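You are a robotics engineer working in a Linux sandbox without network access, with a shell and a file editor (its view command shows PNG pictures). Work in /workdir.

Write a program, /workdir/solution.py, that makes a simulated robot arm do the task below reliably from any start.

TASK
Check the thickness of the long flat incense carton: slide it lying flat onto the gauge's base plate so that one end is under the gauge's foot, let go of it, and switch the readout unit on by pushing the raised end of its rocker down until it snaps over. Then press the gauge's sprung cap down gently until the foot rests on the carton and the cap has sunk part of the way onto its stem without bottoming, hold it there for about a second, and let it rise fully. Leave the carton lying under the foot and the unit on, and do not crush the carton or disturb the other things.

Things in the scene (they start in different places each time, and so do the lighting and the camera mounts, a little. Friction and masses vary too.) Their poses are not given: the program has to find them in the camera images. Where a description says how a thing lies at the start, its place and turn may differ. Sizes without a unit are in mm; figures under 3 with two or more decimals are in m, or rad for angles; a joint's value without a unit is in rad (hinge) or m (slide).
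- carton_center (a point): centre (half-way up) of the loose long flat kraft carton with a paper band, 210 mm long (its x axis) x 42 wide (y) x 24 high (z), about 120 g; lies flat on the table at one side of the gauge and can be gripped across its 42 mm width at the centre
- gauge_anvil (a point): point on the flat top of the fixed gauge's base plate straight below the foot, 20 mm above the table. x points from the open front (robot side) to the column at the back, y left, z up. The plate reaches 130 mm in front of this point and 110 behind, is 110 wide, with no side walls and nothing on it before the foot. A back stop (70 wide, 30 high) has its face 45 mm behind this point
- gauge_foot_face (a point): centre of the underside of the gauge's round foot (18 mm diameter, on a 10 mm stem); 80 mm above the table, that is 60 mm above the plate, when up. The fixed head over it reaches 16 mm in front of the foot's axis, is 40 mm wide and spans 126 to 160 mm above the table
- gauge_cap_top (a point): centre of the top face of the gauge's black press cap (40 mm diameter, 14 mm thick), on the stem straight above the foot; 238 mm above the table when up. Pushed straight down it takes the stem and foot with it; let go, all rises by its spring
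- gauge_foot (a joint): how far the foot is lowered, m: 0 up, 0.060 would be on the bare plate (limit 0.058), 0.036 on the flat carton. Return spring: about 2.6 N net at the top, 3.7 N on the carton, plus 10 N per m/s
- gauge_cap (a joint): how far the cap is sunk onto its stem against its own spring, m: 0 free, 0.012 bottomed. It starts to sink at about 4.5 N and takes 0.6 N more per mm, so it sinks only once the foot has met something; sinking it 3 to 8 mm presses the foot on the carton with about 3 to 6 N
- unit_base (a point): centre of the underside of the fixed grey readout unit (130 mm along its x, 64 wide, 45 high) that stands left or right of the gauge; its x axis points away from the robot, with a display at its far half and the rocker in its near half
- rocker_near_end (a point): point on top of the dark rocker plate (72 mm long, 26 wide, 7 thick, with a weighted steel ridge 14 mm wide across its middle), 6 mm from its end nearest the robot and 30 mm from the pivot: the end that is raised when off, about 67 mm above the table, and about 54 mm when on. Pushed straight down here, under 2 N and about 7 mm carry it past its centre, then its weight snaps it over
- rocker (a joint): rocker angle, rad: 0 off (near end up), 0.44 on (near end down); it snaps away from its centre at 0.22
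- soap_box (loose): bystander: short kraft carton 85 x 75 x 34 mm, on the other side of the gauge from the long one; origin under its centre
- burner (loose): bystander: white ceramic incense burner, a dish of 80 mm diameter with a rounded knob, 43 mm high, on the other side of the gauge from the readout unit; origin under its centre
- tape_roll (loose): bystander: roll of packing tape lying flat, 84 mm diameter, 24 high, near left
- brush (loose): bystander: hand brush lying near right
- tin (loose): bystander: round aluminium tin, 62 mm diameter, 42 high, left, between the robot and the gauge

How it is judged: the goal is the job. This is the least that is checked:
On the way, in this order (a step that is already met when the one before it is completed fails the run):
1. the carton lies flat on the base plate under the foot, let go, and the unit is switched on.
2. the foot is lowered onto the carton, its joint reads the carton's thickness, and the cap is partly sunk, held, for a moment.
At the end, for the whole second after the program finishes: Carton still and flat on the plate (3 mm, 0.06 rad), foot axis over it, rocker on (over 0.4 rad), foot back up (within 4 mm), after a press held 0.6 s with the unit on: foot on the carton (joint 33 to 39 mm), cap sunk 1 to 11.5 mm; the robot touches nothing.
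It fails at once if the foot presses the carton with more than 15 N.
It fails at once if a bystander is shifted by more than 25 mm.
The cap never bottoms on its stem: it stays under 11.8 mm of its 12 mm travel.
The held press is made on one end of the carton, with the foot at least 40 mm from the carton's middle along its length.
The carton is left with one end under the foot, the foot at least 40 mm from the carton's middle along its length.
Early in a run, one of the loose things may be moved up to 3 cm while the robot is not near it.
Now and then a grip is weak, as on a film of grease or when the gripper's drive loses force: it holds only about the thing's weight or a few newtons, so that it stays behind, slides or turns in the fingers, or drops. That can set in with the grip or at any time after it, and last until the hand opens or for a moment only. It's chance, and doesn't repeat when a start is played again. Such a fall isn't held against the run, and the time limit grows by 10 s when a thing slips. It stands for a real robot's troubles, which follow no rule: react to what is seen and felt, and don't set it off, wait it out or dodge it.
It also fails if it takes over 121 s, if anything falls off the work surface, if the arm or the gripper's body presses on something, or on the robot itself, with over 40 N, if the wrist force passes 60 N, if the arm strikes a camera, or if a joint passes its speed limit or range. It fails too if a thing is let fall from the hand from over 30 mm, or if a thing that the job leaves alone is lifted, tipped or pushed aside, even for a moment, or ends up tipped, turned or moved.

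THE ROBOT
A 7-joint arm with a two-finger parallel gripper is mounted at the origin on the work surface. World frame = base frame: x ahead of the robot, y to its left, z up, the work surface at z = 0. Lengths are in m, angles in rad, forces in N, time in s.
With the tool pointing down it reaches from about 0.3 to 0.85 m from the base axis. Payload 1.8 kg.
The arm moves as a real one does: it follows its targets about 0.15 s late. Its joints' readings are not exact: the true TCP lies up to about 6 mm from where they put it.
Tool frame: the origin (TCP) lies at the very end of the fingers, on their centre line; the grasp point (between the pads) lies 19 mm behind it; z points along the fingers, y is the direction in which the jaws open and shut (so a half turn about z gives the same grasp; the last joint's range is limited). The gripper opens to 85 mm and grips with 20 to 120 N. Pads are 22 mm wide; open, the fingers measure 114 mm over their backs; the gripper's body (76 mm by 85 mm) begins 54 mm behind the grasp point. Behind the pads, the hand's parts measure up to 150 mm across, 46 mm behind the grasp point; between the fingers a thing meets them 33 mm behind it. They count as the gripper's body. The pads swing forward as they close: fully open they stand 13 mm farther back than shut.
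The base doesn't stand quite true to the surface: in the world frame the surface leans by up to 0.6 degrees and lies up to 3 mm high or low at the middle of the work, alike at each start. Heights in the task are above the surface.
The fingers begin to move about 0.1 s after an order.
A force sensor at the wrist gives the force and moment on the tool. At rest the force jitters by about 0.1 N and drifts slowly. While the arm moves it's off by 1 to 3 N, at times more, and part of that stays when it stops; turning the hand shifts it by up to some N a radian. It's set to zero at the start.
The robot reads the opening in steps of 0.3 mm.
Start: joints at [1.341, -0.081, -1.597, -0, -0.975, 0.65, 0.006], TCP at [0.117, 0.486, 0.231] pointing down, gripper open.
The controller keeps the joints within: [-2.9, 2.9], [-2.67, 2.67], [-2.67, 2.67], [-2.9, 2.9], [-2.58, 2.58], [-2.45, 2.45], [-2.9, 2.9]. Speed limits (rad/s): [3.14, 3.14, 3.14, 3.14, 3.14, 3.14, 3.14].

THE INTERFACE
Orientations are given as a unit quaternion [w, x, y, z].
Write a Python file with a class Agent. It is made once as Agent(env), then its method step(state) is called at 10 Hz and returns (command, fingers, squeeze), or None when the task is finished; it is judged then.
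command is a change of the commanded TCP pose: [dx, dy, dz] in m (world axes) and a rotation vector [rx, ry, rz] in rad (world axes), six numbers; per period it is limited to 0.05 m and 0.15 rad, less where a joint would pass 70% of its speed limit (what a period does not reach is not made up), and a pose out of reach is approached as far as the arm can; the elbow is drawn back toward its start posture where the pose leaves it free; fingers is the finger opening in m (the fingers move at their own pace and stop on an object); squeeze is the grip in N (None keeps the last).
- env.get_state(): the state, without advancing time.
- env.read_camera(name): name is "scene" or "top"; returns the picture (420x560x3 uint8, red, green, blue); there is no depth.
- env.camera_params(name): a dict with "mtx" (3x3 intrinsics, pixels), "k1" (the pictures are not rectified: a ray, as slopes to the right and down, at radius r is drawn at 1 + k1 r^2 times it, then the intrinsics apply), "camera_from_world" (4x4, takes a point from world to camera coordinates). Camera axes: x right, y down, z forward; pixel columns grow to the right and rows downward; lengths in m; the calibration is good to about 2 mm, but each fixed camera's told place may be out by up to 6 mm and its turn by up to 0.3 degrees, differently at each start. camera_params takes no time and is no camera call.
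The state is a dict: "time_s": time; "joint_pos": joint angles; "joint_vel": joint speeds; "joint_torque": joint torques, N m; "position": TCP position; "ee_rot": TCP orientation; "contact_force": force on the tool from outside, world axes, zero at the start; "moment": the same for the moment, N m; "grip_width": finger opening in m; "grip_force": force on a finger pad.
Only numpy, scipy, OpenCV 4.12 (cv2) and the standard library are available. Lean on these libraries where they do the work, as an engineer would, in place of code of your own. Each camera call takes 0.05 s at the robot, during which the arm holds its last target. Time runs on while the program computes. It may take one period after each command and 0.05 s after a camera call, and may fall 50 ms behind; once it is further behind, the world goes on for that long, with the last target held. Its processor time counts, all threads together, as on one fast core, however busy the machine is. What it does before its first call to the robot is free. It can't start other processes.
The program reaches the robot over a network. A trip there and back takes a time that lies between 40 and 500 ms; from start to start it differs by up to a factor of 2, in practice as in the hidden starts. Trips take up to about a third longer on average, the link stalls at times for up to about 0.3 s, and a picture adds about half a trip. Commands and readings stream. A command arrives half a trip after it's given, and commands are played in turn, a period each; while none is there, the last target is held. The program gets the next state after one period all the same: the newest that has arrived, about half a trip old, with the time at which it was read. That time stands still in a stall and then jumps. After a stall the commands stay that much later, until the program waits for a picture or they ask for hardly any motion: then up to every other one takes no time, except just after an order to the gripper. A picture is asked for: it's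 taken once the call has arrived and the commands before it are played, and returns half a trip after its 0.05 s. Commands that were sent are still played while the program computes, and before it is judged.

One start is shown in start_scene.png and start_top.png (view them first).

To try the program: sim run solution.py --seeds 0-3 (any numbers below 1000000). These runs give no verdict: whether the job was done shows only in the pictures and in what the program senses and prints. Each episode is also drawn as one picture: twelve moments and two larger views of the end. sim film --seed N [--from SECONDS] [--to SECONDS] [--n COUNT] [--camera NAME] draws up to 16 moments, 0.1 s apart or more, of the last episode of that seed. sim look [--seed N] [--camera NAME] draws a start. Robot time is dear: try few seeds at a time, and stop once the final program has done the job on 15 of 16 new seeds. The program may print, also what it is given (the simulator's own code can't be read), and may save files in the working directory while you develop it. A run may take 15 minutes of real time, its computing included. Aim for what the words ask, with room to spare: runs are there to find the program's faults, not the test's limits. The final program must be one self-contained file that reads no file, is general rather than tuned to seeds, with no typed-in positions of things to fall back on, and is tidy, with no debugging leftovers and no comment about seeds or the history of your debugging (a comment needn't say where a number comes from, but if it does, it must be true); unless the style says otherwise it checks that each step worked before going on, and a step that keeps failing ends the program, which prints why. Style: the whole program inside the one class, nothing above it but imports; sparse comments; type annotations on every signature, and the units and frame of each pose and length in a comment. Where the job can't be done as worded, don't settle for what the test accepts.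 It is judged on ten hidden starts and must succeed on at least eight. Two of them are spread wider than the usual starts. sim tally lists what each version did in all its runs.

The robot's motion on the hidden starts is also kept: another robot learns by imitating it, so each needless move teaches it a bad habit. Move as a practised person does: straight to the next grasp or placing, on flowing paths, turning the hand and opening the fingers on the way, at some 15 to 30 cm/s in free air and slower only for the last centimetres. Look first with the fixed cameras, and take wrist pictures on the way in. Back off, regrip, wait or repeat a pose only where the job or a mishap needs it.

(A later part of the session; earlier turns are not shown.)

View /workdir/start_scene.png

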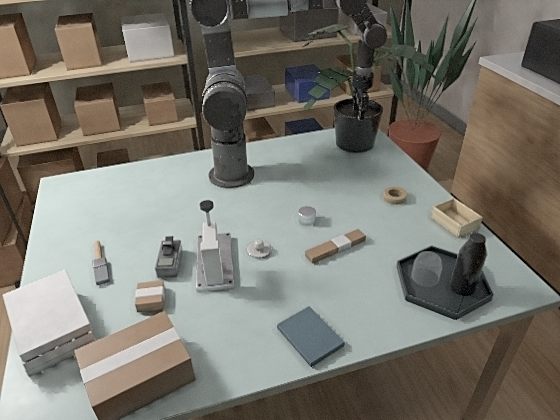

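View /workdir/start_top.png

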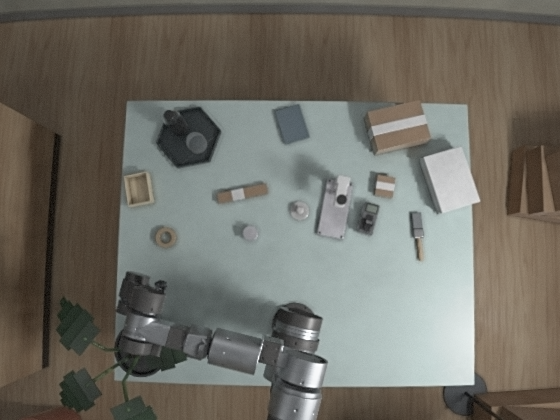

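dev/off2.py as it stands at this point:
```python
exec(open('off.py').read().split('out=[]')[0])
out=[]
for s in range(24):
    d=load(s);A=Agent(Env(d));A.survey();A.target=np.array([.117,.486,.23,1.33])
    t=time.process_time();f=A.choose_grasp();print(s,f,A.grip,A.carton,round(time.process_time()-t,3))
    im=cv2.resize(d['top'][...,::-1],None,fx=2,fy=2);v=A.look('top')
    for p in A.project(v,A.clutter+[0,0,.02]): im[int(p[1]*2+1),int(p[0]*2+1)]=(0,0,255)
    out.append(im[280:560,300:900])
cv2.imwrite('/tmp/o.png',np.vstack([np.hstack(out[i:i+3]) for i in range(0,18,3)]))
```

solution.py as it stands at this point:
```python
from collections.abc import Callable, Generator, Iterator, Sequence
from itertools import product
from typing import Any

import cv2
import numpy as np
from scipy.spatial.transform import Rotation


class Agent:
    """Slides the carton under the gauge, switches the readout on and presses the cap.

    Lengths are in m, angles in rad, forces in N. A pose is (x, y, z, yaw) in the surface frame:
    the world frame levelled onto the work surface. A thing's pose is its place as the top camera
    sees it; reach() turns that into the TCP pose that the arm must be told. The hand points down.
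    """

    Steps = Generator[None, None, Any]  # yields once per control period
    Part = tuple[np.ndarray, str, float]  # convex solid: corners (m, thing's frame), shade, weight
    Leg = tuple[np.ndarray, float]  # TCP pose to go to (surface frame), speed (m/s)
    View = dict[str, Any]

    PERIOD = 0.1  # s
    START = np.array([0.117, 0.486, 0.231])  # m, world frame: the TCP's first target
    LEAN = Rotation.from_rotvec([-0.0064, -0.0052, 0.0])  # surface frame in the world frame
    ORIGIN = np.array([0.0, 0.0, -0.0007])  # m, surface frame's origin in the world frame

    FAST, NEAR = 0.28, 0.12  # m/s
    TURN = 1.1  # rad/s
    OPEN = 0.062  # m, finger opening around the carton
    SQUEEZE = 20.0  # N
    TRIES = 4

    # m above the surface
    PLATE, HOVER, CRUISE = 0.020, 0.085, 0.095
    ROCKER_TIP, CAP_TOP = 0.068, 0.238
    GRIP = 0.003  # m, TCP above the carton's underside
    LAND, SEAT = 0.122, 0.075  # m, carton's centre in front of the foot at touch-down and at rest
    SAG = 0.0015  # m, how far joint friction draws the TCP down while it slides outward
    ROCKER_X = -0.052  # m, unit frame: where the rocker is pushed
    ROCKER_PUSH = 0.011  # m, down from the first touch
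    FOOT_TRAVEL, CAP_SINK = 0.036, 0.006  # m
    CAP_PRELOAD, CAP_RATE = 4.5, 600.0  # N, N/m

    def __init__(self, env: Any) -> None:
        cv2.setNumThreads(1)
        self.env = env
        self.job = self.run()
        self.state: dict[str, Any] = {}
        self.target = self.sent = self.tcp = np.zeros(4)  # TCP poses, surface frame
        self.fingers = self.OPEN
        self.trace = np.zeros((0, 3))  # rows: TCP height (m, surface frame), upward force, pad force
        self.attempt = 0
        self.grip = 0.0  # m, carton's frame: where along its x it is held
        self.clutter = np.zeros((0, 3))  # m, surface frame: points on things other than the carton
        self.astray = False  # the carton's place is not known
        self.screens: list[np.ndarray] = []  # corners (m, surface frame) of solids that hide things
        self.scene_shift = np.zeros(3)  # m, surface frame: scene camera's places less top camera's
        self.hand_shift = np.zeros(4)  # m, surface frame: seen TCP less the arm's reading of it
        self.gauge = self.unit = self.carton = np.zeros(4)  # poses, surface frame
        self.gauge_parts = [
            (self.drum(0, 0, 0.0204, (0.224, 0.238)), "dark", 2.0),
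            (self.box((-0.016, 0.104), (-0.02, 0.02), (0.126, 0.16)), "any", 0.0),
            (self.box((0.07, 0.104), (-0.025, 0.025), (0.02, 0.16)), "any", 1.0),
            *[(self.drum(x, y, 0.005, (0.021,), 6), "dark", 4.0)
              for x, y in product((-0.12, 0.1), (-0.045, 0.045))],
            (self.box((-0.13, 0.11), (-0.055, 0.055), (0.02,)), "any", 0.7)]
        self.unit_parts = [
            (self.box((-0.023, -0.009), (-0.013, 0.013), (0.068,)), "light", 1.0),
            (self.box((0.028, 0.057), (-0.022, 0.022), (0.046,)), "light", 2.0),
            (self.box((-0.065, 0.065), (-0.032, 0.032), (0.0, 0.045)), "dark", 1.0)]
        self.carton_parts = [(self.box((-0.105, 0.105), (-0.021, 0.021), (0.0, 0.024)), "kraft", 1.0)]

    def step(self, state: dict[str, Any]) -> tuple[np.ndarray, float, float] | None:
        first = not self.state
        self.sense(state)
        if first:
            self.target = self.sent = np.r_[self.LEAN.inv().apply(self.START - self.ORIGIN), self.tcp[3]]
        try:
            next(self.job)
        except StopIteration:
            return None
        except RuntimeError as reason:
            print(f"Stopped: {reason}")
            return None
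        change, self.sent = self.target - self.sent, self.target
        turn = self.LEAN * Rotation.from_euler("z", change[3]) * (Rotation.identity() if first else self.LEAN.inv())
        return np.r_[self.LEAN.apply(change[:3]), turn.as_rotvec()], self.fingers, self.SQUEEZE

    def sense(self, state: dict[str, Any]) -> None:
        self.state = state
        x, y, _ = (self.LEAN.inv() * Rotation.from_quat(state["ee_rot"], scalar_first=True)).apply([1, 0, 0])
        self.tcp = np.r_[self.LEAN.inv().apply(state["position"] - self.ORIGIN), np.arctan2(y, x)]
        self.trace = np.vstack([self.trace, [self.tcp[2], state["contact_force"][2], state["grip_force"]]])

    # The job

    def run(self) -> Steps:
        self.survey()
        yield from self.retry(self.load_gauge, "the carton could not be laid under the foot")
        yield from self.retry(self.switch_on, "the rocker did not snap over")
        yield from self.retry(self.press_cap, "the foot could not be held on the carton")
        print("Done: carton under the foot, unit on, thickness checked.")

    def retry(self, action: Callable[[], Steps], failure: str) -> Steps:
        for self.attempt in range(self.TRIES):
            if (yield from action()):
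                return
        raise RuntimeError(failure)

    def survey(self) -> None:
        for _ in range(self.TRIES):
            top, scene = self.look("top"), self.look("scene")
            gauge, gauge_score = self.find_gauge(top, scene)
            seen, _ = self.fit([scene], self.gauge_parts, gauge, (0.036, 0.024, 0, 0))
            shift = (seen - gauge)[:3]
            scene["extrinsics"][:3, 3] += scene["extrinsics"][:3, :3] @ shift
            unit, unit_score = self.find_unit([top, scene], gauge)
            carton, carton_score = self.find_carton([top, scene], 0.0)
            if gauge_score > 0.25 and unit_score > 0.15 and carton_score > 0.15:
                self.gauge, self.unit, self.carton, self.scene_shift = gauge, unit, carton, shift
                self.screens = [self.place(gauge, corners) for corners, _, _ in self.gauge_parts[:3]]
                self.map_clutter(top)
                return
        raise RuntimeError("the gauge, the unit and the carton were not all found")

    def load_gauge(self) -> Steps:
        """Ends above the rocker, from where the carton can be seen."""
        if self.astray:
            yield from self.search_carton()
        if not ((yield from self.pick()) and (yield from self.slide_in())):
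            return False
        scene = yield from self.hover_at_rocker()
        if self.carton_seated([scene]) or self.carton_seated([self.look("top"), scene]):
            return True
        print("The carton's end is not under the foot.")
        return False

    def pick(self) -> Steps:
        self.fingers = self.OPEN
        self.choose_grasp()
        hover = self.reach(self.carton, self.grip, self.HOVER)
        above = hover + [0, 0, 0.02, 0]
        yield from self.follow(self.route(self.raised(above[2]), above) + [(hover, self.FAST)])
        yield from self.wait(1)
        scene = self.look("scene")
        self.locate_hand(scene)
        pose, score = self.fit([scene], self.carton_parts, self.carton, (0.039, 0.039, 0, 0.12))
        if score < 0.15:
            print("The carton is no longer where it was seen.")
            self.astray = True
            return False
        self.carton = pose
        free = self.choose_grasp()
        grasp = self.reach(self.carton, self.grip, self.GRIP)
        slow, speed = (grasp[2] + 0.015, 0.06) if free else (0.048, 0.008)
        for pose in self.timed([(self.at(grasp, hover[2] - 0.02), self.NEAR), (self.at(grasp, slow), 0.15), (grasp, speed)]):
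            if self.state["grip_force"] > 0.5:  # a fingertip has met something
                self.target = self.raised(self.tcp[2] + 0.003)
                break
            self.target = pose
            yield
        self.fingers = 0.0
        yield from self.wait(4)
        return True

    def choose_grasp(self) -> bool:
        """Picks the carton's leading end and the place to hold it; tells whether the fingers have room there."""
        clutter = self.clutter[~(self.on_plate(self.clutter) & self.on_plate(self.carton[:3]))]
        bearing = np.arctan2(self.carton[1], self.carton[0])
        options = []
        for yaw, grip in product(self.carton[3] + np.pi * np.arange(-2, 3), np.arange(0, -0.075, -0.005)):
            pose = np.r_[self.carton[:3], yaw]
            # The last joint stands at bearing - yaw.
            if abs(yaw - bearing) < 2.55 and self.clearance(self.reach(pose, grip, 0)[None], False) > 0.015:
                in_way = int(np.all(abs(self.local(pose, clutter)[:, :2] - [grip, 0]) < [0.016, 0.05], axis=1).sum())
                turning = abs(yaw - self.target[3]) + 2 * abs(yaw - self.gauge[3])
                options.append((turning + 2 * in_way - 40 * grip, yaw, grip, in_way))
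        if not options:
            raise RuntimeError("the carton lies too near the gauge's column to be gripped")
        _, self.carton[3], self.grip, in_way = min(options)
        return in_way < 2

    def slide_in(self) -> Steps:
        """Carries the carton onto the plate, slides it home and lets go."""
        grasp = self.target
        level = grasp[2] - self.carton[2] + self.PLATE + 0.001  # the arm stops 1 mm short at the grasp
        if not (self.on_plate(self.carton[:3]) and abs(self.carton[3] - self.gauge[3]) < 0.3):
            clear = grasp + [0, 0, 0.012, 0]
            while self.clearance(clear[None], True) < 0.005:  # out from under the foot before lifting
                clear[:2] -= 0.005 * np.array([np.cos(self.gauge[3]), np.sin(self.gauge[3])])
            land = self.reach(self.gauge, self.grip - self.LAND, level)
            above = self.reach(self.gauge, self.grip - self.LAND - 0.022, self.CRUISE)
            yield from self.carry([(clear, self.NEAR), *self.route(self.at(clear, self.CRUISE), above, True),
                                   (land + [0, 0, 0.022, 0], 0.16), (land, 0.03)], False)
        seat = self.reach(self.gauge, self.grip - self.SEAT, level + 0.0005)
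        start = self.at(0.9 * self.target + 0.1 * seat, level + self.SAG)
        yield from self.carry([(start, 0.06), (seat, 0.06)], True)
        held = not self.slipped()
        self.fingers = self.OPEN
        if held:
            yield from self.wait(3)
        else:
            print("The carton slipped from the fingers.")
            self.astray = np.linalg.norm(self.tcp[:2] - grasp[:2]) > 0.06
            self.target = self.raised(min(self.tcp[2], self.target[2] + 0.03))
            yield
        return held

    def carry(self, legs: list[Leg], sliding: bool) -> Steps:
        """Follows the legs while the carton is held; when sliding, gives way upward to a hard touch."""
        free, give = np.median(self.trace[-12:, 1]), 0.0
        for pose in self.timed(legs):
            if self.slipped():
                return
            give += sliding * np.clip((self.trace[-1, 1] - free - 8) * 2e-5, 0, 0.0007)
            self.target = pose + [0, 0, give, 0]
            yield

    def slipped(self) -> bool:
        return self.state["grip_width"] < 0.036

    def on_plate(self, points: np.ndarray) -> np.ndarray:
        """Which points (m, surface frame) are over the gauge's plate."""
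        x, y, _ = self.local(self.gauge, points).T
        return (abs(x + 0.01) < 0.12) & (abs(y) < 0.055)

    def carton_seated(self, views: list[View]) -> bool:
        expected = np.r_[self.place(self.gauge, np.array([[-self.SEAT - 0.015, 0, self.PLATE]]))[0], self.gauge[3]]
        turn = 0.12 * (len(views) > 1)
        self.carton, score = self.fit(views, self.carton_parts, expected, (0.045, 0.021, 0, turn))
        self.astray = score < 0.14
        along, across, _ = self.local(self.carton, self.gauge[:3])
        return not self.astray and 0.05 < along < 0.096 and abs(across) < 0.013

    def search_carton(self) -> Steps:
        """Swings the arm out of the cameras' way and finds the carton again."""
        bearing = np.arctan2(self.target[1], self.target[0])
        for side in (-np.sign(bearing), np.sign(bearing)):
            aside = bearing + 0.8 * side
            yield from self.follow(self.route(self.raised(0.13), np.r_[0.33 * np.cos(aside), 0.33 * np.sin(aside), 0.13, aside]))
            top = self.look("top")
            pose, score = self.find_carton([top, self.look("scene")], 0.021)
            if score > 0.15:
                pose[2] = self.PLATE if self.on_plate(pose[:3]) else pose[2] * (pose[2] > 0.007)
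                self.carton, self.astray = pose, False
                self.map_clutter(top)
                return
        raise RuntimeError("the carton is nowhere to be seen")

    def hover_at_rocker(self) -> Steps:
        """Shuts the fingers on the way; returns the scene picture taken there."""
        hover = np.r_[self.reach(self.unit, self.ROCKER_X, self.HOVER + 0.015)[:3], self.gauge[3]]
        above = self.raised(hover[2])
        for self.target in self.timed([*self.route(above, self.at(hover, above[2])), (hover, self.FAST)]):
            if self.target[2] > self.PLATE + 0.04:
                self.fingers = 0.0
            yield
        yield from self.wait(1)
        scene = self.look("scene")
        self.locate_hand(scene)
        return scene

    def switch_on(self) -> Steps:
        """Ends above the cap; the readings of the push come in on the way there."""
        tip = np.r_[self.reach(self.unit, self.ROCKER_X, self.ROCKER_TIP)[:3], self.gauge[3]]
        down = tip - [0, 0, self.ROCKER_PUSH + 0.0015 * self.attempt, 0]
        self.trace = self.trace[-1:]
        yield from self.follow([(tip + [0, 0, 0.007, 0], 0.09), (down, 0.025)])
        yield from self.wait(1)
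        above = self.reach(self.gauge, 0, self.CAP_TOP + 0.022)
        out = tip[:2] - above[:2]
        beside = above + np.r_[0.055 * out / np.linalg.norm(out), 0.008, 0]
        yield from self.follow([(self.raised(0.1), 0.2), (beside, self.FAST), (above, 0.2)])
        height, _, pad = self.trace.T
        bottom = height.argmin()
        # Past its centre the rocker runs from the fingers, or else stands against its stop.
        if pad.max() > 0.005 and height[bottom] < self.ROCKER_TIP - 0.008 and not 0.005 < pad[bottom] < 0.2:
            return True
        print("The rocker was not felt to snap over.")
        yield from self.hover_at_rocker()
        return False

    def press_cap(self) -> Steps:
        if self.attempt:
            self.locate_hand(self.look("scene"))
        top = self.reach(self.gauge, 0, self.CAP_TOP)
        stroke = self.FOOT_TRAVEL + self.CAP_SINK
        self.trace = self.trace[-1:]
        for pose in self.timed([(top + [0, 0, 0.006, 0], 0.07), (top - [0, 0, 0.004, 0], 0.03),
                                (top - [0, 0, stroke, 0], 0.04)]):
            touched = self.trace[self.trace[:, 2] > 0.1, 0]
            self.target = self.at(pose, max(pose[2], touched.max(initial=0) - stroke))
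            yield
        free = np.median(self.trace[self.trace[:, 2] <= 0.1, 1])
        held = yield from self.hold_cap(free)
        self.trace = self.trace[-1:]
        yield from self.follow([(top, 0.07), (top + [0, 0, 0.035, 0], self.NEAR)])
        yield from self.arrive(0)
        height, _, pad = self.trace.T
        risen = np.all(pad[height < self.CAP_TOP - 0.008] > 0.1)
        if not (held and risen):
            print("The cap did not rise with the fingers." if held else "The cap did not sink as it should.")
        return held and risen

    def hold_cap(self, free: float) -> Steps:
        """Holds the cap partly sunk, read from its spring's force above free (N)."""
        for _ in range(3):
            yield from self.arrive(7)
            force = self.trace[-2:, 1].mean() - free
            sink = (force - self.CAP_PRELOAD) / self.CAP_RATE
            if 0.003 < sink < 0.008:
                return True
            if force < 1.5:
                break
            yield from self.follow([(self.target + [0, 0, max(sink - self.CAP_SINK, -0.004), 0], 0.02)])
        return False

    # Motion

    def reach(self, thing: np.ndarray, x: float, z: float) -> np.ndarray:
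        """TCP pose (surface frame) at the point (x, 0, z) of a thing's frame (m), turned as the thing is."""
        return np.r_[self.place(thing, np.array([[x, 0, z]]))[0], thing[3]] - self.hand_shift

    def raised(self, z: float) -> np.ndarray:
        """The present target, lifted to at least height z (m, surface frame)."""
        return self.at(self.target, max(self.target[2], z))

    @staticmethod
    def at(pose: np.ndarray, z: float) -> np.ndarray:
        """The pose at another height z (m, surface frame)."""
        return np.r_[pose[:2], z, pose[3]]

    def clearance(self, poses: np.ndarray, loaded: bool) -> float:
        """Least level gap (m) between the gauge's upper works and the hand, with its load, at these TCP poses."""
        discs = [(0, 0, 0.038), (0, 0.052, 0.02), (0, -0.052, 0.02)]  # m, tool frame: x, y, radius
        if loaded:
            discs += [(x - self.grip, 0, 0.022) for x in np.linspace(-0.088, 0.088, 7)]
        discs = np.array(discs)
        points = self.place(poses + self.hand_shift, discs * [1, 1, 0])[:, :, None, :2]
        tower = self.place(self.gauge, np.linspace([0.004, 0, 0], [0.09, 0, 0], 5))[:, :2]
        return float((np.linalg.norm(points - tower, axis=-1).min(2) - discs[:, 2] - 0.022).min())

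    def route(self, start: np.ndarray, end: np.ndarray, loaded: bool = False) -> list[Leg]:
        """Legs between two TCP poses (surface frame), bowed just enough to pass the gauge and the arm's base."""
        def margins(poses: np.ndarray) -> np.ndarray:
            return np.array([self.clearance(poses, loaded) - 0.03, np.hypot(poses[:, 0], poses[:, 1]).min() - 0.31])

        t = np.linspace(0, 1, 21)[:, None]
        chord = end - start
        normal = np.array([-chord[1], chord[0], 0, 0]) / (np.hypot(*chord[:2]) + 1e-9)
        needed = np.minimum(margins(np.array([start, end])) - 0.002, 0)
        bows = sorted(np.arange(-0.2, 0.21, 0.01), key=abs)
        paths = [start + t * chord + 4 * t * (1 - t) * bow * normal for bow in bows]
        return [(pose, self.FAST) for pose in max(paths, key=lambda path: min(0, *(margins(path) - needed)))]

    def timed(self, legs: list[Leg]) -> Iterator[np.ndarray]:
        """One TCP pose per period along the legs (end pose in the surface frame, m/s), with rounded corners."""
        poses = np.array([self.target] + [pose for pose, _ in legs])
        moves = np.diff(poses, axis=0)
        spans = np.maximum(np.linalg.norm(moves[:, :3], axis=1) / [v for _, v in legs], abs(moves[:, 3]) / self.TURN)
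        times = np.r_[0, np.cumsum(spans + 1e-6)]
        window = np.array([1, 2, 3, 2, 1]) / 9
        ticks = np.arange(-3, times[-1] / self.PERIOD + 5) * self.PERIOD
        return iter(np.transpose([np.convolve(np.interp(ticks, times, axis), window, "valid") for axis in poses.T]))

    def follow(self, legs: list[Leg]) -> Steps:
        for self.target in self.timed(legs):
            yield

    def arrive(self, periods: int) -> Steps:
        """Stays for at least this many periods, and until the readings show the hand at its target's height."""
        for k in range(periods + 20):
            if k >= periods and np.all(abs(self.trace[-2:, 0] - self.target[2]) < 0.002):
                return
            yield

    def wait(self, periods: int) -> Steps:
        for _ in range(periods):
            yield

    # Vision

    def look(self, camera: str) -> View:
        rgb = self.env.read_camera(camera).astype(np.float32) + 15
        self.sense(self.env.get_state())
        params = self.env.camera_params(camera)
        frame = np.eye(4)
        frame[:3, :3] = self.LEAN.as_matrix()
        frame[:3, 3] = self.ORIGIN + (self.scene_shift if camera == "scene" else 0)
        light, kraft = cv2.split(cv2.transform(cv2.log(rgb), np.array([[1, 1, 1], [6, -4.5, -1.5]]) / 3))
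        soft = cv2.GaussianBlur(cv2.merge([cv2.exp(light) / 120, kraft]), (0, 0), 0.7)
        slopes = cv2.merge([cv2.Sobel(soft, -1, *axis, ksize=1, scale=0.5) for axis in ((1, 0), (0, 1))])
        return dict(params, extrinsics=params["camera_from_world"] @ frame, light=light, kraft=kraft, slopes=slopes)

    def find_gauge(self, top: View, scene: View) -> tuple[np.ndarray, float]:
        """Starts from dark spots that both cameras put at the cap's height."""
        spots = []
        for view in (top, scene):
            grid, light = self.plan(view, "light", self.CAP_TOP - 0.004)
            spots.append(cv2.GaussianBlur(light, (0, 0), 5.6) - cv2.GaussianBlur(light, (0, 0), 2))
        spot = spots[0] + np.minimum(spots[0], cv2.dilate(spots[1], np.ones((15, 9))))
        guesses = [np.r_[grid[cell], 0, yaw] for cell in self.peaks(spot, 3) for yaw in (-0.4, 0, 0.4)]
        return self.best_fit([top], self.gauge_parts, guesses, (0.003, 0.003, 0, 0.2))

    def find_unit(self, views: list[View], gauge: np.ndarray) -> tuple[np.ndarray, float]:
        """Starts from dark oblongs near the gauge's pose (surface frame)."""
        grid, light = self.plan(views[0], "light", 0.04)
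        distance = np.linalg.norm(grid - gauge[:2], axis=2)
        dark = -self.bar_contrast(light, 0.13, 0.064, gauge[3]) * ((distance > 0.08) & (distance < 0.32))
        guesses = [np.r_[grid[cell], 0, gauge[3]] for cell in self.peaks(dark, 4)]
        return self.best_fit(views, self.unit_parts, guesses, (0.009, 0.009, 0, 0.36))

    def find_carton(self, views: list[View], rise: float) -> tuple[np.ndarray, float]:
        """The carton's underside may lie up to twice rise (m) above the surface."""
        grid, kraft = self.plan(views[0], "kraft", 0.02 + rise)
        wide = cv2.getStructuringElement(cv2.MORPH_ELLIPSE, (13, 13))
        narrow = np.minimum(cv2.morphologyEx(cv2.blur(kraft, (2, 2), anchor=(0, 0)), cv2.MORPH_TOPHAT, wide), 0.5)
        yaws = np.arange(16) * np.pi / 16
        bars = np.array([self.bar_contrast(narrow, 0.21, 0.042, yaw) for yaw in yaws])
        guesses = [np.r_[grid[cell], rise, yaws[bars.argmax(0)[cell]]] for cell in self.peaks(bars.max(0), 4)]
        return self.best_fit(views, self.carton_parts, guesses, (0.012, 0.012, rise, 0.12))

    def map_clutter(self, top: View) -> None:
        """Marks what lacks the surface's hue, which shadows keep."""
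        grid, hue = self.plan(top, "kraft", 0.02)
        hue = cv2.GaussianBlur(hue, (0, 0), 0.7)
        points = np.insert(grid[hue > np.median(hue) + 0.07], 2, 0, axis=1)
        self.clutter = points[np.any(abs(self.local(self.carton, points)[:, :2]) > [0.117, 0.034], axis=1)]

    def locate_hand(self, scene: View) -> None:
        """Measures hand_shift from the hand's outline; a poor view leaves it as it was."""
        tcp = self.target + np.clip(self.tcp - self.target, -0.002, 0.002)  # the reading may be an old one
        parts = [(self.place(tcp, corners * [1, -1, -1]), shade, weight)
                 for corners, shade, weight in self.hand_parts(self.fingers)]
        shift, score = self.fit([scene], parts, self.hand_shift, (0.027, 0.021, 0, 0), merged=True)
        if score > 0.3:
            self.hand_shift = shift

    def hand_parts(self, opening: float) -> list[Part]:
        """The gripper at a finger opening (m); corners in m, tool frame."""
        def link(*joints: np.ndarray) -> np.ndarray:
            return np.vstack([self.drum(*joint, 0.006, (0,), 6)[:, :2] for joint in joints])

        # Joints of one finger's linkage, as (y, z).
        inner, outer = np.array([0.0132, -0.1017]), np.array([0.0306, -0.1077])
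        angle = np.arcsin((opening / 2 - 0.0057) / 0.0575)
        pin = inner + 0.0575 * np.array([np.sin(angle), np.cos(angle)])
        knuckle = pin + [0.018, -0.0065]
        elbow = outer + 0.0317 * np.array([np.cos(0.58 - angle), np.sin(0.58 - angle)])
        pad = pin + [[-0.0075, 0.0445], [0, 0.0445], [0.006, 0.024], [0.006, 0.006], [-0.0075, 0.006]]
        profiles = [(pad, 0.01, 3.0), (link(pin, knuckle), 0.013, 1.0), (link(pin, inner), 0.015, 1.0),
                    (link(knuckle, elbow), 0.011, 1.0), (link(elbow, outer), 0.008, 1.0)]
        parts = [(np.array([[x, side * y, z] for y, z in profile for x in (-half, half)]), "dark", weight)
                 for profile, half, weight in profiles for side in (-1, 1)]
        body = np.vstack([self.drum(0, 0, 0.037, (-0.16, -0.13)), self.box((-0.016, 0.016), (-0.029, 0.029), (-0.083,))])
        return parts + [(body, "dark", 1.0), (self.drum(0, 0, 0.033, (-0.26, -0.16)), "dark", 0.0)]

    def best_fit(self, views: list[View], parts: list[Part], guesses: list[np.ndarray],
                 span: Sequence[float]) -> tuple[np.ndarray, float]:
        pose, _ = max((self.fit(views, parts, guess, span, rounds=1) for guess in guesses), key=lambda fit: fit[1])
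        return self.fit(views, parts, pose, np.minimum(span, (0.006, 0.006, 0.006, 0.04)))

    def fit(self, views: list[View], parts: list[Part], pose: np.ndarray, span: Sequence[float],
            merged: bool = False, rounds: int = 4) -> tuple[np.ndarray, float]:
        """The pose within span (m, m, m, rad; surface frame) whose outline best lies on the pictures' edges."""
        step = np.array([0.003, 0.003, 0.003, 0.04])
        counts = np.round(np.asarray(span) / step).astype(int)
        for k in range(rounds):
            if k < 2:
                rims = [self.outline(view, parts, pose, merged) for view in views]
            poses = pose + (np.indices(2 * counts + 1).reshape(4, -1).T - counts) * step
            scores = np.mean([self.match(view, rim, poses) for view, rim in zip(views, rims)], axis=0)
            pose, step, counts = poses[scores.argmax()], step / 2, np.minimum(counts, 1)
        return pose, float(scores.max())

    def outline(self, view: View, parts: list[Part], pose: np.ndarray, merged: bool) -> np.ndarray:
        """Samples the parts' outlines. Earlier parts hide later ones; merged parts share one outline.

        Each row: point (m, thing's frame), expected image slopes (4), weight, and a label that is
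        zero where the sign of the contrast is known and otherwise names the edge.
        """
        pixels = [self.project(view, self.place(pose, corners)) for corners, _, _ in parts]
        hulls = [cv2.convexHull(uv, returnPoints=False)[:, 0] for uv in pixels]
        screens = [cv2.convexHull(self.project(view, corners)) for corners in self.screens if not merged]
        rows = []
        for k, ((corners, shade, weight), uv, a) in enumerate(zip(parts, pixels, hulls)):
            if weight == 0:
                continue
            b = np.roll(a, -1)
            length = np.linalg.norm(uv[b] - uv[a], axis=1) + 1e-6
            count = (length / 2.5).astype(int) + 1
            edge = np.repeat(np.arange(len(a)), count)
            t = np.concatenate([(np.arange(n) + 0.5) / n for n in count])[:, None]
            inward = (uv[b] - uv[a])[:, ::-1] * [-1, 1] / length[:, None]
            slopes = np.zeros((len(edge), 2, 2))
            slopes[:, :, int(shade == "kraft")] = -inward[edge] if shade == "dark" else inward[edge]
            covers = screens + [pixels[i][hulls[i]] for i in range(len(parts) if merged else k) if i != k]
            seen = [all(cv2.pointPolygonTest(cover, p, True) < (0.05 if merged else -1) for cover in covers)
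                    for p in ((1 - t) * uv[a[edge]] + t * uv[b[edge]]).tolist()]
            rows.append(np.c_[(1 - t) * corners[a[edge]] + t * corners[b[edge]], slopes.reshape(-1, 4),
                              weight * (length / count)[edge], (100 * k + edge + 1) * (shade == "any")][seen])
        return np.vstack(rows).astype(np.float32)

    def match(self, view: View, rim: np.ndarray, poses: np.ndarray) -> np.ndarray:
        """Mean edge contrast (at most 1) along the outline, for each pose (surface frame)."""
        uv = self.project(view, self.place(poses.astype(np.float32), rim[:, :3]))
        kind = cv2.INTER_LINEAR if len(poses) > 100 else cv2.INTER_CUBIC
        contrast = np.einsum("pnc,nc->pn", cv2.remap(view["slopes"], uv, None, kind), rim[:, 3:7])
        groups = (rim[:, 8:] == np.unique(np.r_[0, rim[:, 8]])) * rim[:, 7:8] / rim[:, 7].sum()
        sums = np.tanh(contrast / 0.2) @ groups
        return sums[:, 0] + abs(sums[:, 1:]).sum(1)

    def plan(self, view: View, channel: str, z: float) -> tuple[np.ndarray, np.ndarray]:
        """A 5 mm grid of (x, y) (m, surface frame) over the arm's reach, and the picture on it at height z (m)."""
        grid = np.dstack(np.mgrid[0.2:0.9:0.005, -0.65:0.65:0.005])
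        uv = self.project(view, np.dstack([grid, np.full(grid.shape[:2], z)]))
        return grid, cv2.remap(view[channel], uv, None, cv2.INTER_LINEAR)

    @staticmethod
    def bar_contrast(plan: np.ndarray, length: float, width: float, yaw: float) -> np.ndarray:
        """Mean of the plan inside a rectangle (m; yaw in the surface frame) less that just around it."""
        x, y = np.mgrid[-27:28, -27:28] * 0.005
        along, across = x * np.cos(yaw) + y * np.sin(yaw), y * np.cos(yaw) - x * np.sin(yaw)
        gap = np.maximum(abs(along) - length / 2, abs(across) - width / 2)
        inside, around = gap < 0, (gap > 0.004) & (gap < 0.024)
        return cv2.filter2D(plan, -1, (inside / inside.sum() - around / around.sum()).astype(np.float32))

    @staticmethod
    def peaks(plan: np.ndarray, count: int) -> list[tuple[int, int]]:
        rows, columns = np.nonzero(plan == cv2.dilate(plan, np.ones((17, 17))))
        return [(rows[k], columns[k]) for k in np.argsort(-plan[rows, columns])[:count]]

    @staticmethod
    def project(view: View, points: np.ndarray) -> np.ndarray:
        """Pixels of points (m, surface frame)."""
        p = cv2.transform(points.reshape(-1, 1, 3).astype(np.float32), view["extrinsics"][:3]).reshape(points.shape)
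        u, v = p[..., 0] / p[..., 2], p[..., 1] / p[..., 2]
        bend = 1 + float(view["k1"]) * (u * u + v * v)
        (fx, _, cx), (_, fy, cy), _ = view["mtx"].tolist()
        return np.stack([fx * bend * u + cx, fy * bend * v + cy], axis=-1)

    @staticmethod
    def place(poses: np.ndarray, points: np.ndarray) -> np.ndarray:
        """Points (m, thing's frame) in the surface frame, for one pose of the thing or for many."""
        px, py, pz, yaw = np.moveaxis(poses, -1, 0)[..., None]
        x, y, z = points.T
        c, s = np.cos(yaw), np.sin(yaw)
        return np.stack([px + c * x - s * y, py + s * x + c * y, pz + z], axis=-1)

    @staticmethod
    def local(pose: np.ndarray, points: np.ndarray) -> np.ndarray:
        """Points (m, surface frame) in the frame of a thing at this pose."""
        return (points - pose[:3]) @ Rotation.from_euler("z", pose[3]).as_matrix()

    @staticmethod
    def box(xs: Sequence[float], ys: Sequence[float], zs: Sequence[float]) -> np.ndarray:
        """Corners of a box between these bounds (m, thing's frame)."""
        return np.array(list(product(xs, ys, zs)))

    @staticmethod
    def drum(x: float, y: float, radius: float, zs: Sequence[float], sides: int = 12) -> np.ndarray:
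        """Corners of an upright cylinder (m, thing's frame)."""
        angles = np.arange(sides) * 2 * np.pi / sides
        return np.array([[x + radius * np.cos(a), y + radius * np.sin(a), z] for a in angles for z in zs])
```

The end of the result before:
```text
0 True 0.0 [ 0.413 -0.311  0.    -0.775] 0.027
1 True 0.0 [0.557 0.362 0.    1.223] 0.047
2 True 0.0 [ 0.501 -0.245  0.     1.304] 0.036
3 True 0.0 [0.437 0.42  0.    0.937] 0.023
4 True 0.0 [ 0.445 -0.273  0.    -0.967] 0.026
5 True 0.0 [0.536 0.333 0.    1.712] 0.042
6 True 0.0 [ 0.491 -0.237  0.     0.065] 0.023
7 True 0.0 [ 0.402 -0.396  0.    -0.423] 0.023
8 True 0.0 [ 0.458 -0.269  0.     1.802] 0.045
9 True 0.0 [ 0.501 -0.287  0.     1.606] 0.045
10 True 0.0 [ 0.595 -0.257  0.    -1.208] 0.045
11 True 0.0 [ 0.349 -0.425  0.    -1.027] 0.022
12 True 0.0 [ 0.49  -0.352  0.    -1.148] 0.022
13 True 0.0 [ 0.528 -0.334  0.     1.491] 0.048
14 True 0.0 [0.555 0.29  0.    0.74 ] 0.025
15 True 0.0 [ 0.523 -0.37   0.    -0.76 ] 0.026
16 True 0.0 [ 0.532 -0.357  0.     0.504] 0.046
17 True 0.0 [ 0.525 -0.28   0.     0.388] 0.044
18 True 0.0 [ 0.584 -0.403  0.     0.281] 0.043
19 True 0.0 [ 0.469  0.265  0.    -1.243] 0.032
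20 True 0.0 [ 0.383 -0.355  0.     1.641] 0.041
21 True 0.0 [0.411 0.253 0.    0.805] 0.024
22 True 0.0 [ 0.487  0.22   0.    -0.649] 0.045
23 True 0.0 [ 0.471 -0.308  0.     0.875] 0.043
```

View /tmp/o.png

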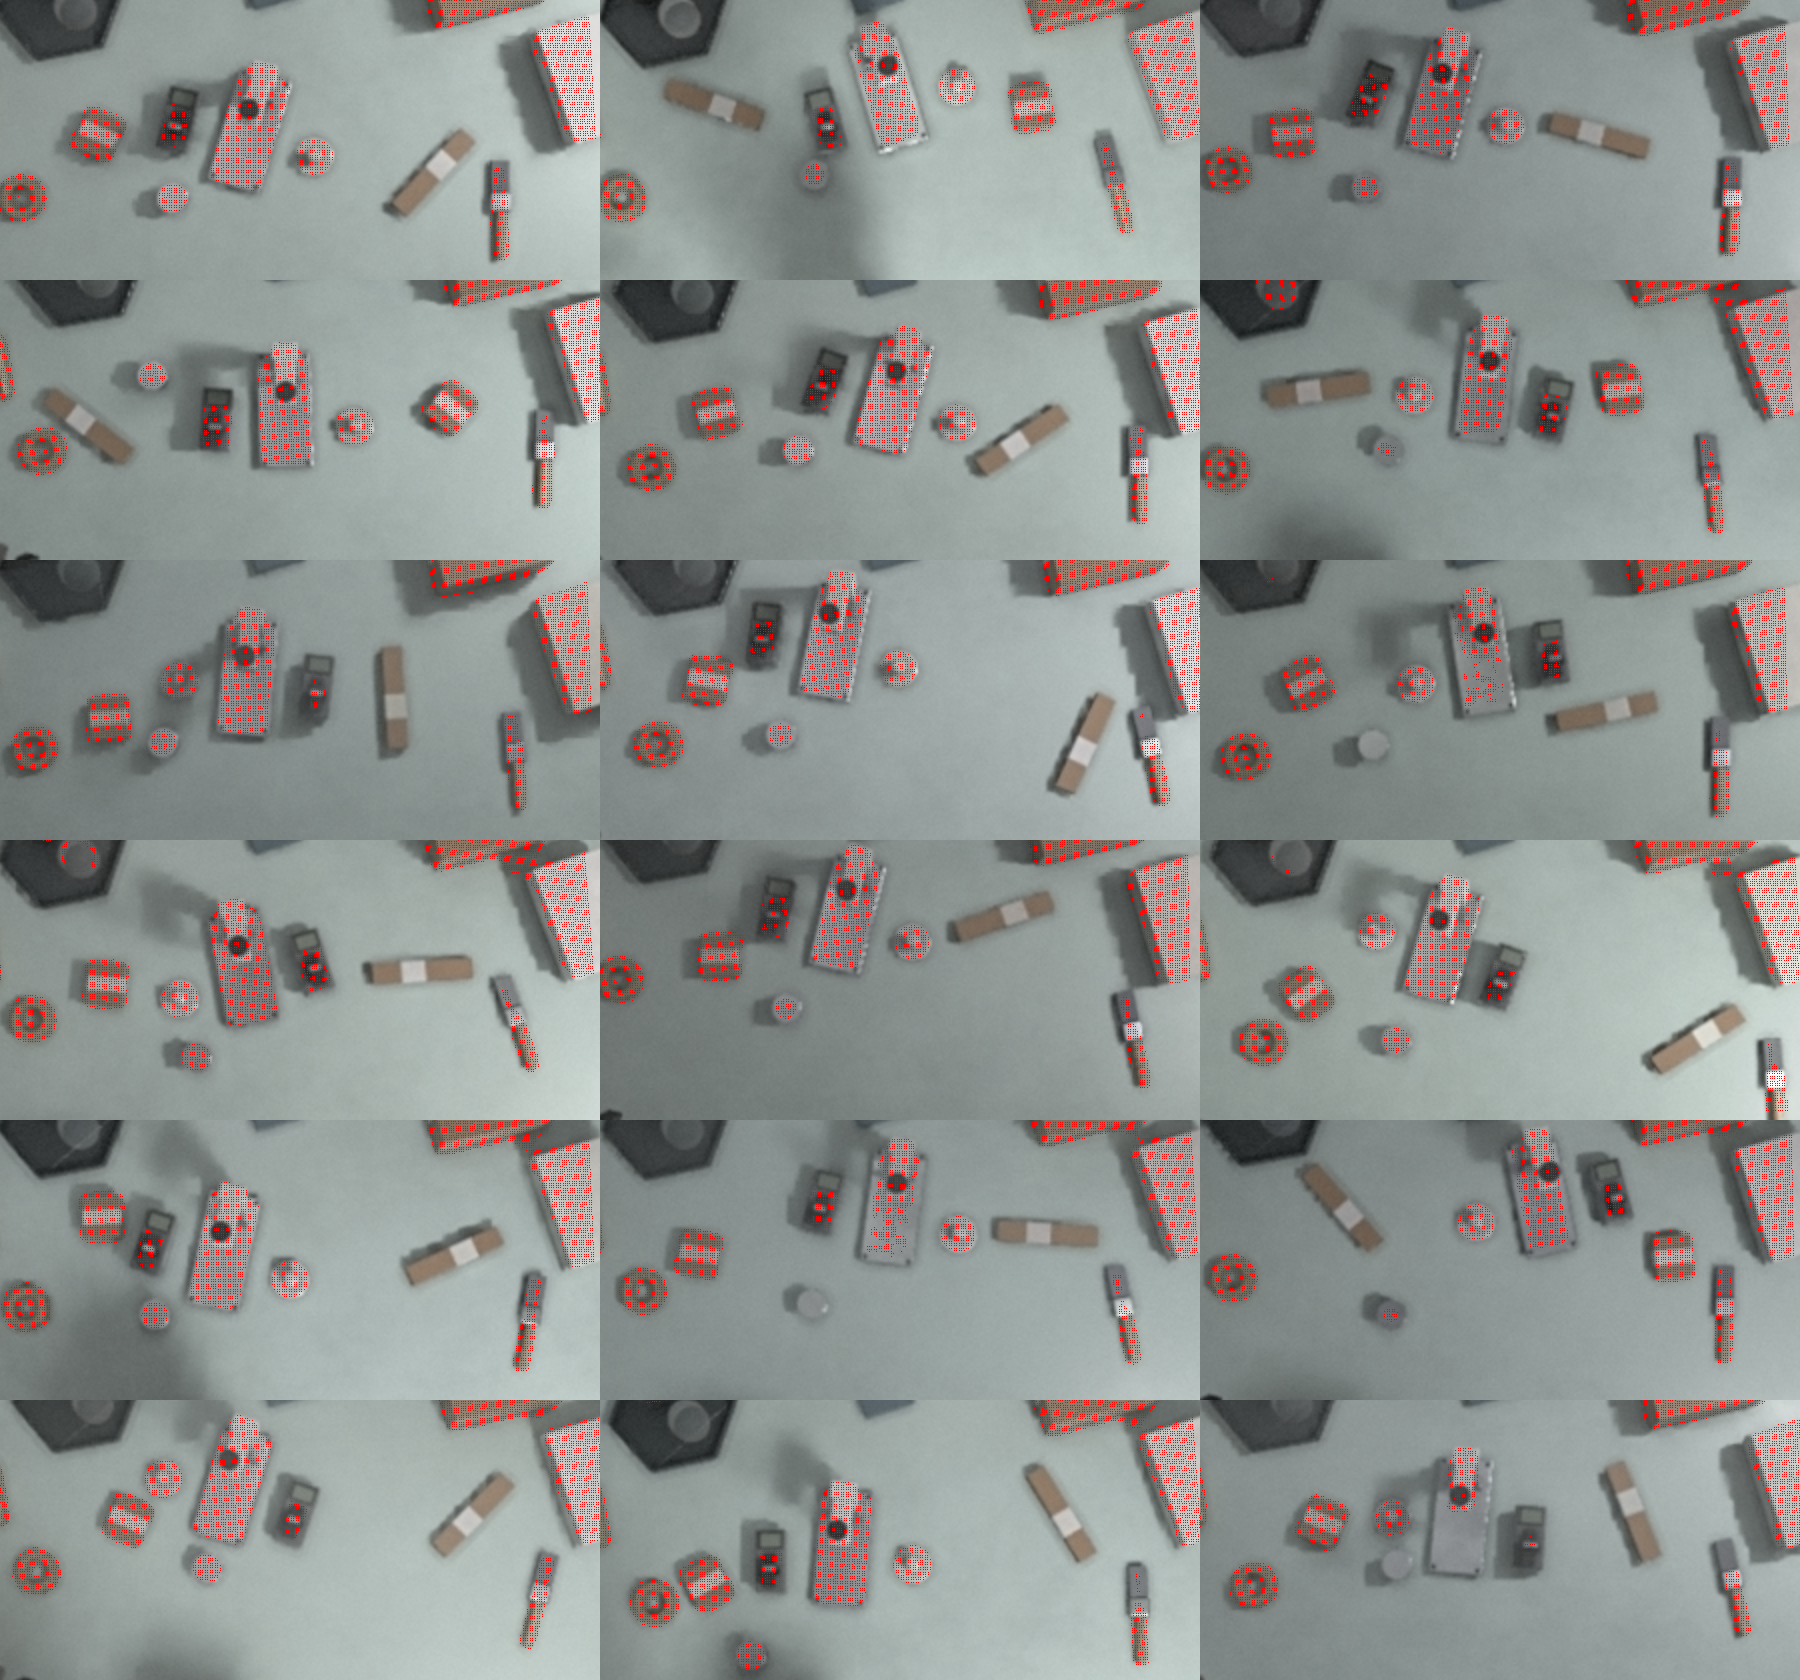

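```bash
cd /workdir; python - <<'E'
s=open('solution.py').read()
a=s.index('    def map_clutter('); b=s.index('    def locate_hand')
s=s[:a]+'''    def map_clutter(self, top: View) -> None:
        """Marks the plate, the unit and whatever lacks the surface's hue, which shadows keep."""
        grid, hue = self.plan(top, "kraft", 0.02)
        hue = cv2.GaussianBlur(hue, (0, 0), 0.7).ravel()
        points = np.insert(grid.reshape(-1, 2), 2, 0, axis=1)
        loose = (hue > np.median(hue) + 0.04) & ~self.within(self.carton, points, 0, 0.12, 0.036)
        self.clutter = points[loose | self.on_plate(points) | self.within(self.unit, points, 0, 0.068, 0.035)]

'''+s[b:]
s=s.replace('''        x, y, _ = self.local(self.gauge, points).T
        return (abs(x + 0.01) < 0.12) & (abs(y) < 0.055)
''','''        return self.within(self.gauge, points, -0.01, 0.12, 0.055)
''')
s=s.replace("int(np.all(abs(self.local(pose, clutter)[:, :2] - [grip, 0]) < [0.016, 0.05], axis=1).sum())","int(self.within(pose, clutter, grip, 0.017, 0.05).sum())")
s=s.replace('''    @staticmethod
    def box(''','''    def within(self, pose: np.ndarray, points: np.ndarray, x: float, half_x: float, half_y: float) -> np.ndarray:
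        """Which points (m, surface frame) are over a rectangle about (x, 0) (m, frame of the thing at pose)."""
        return np.all(abs(self.local(pose, points)[..., :2] - [x, 0]) < [half_x, half_y], axis=-1)

    @staticmethod
    def box(''')
s=s.replace('''        clutter = self.clutter[~(self.on_plate(self.clutter) & self.on_plate(self.carton[:3]))]
''','''        clutter = self.clutter[self.within(self.carton, self.clutter, 0, 0.1, 0.06)]
        if self.on_plate(self.carton[:3]):
            clutter = clutter[~self.within(self.gauge, clutter, -0.01, 0.13, 0.065)]
''')
open('solution.py','w').write(s)
E
cd dev; python off2.py | awk '{printf "%s %s %s %s | ", $1,$2,$3,$NF}'
```

View /tmp/o.png

```text
0 True 0.0 0.015 | 1 True 0.0 0.022 | 2 True 0.0 0.022 | 3 True 0.0 0.013 | 4 True 0.0 0.012 | 5 True 0.0 0.028 | 6 True 0.0 0.013 | 7 True 0.0 0.014 | 8 True 0.0 0.023 | 9 True 0.0 0.021 | 10 True 0.0 0.018 | 11 True 0.0 0.015 | 12 True 0.0 0.015 | 13 True 0.0 0.022 | 14 True 0.0 0.013 | 15 True 0.0 0.014 | 16 True 0.0 0.022 | 17 True 0.0 0.02 | 18 True 0.0 0.022 | 19 True 0.0 0.023 | 20 True 0.0 0.021 | 21 True 0.0 0.015 | 22 True 0.0 0.02 | 23 True 0.0 0.021 |
```

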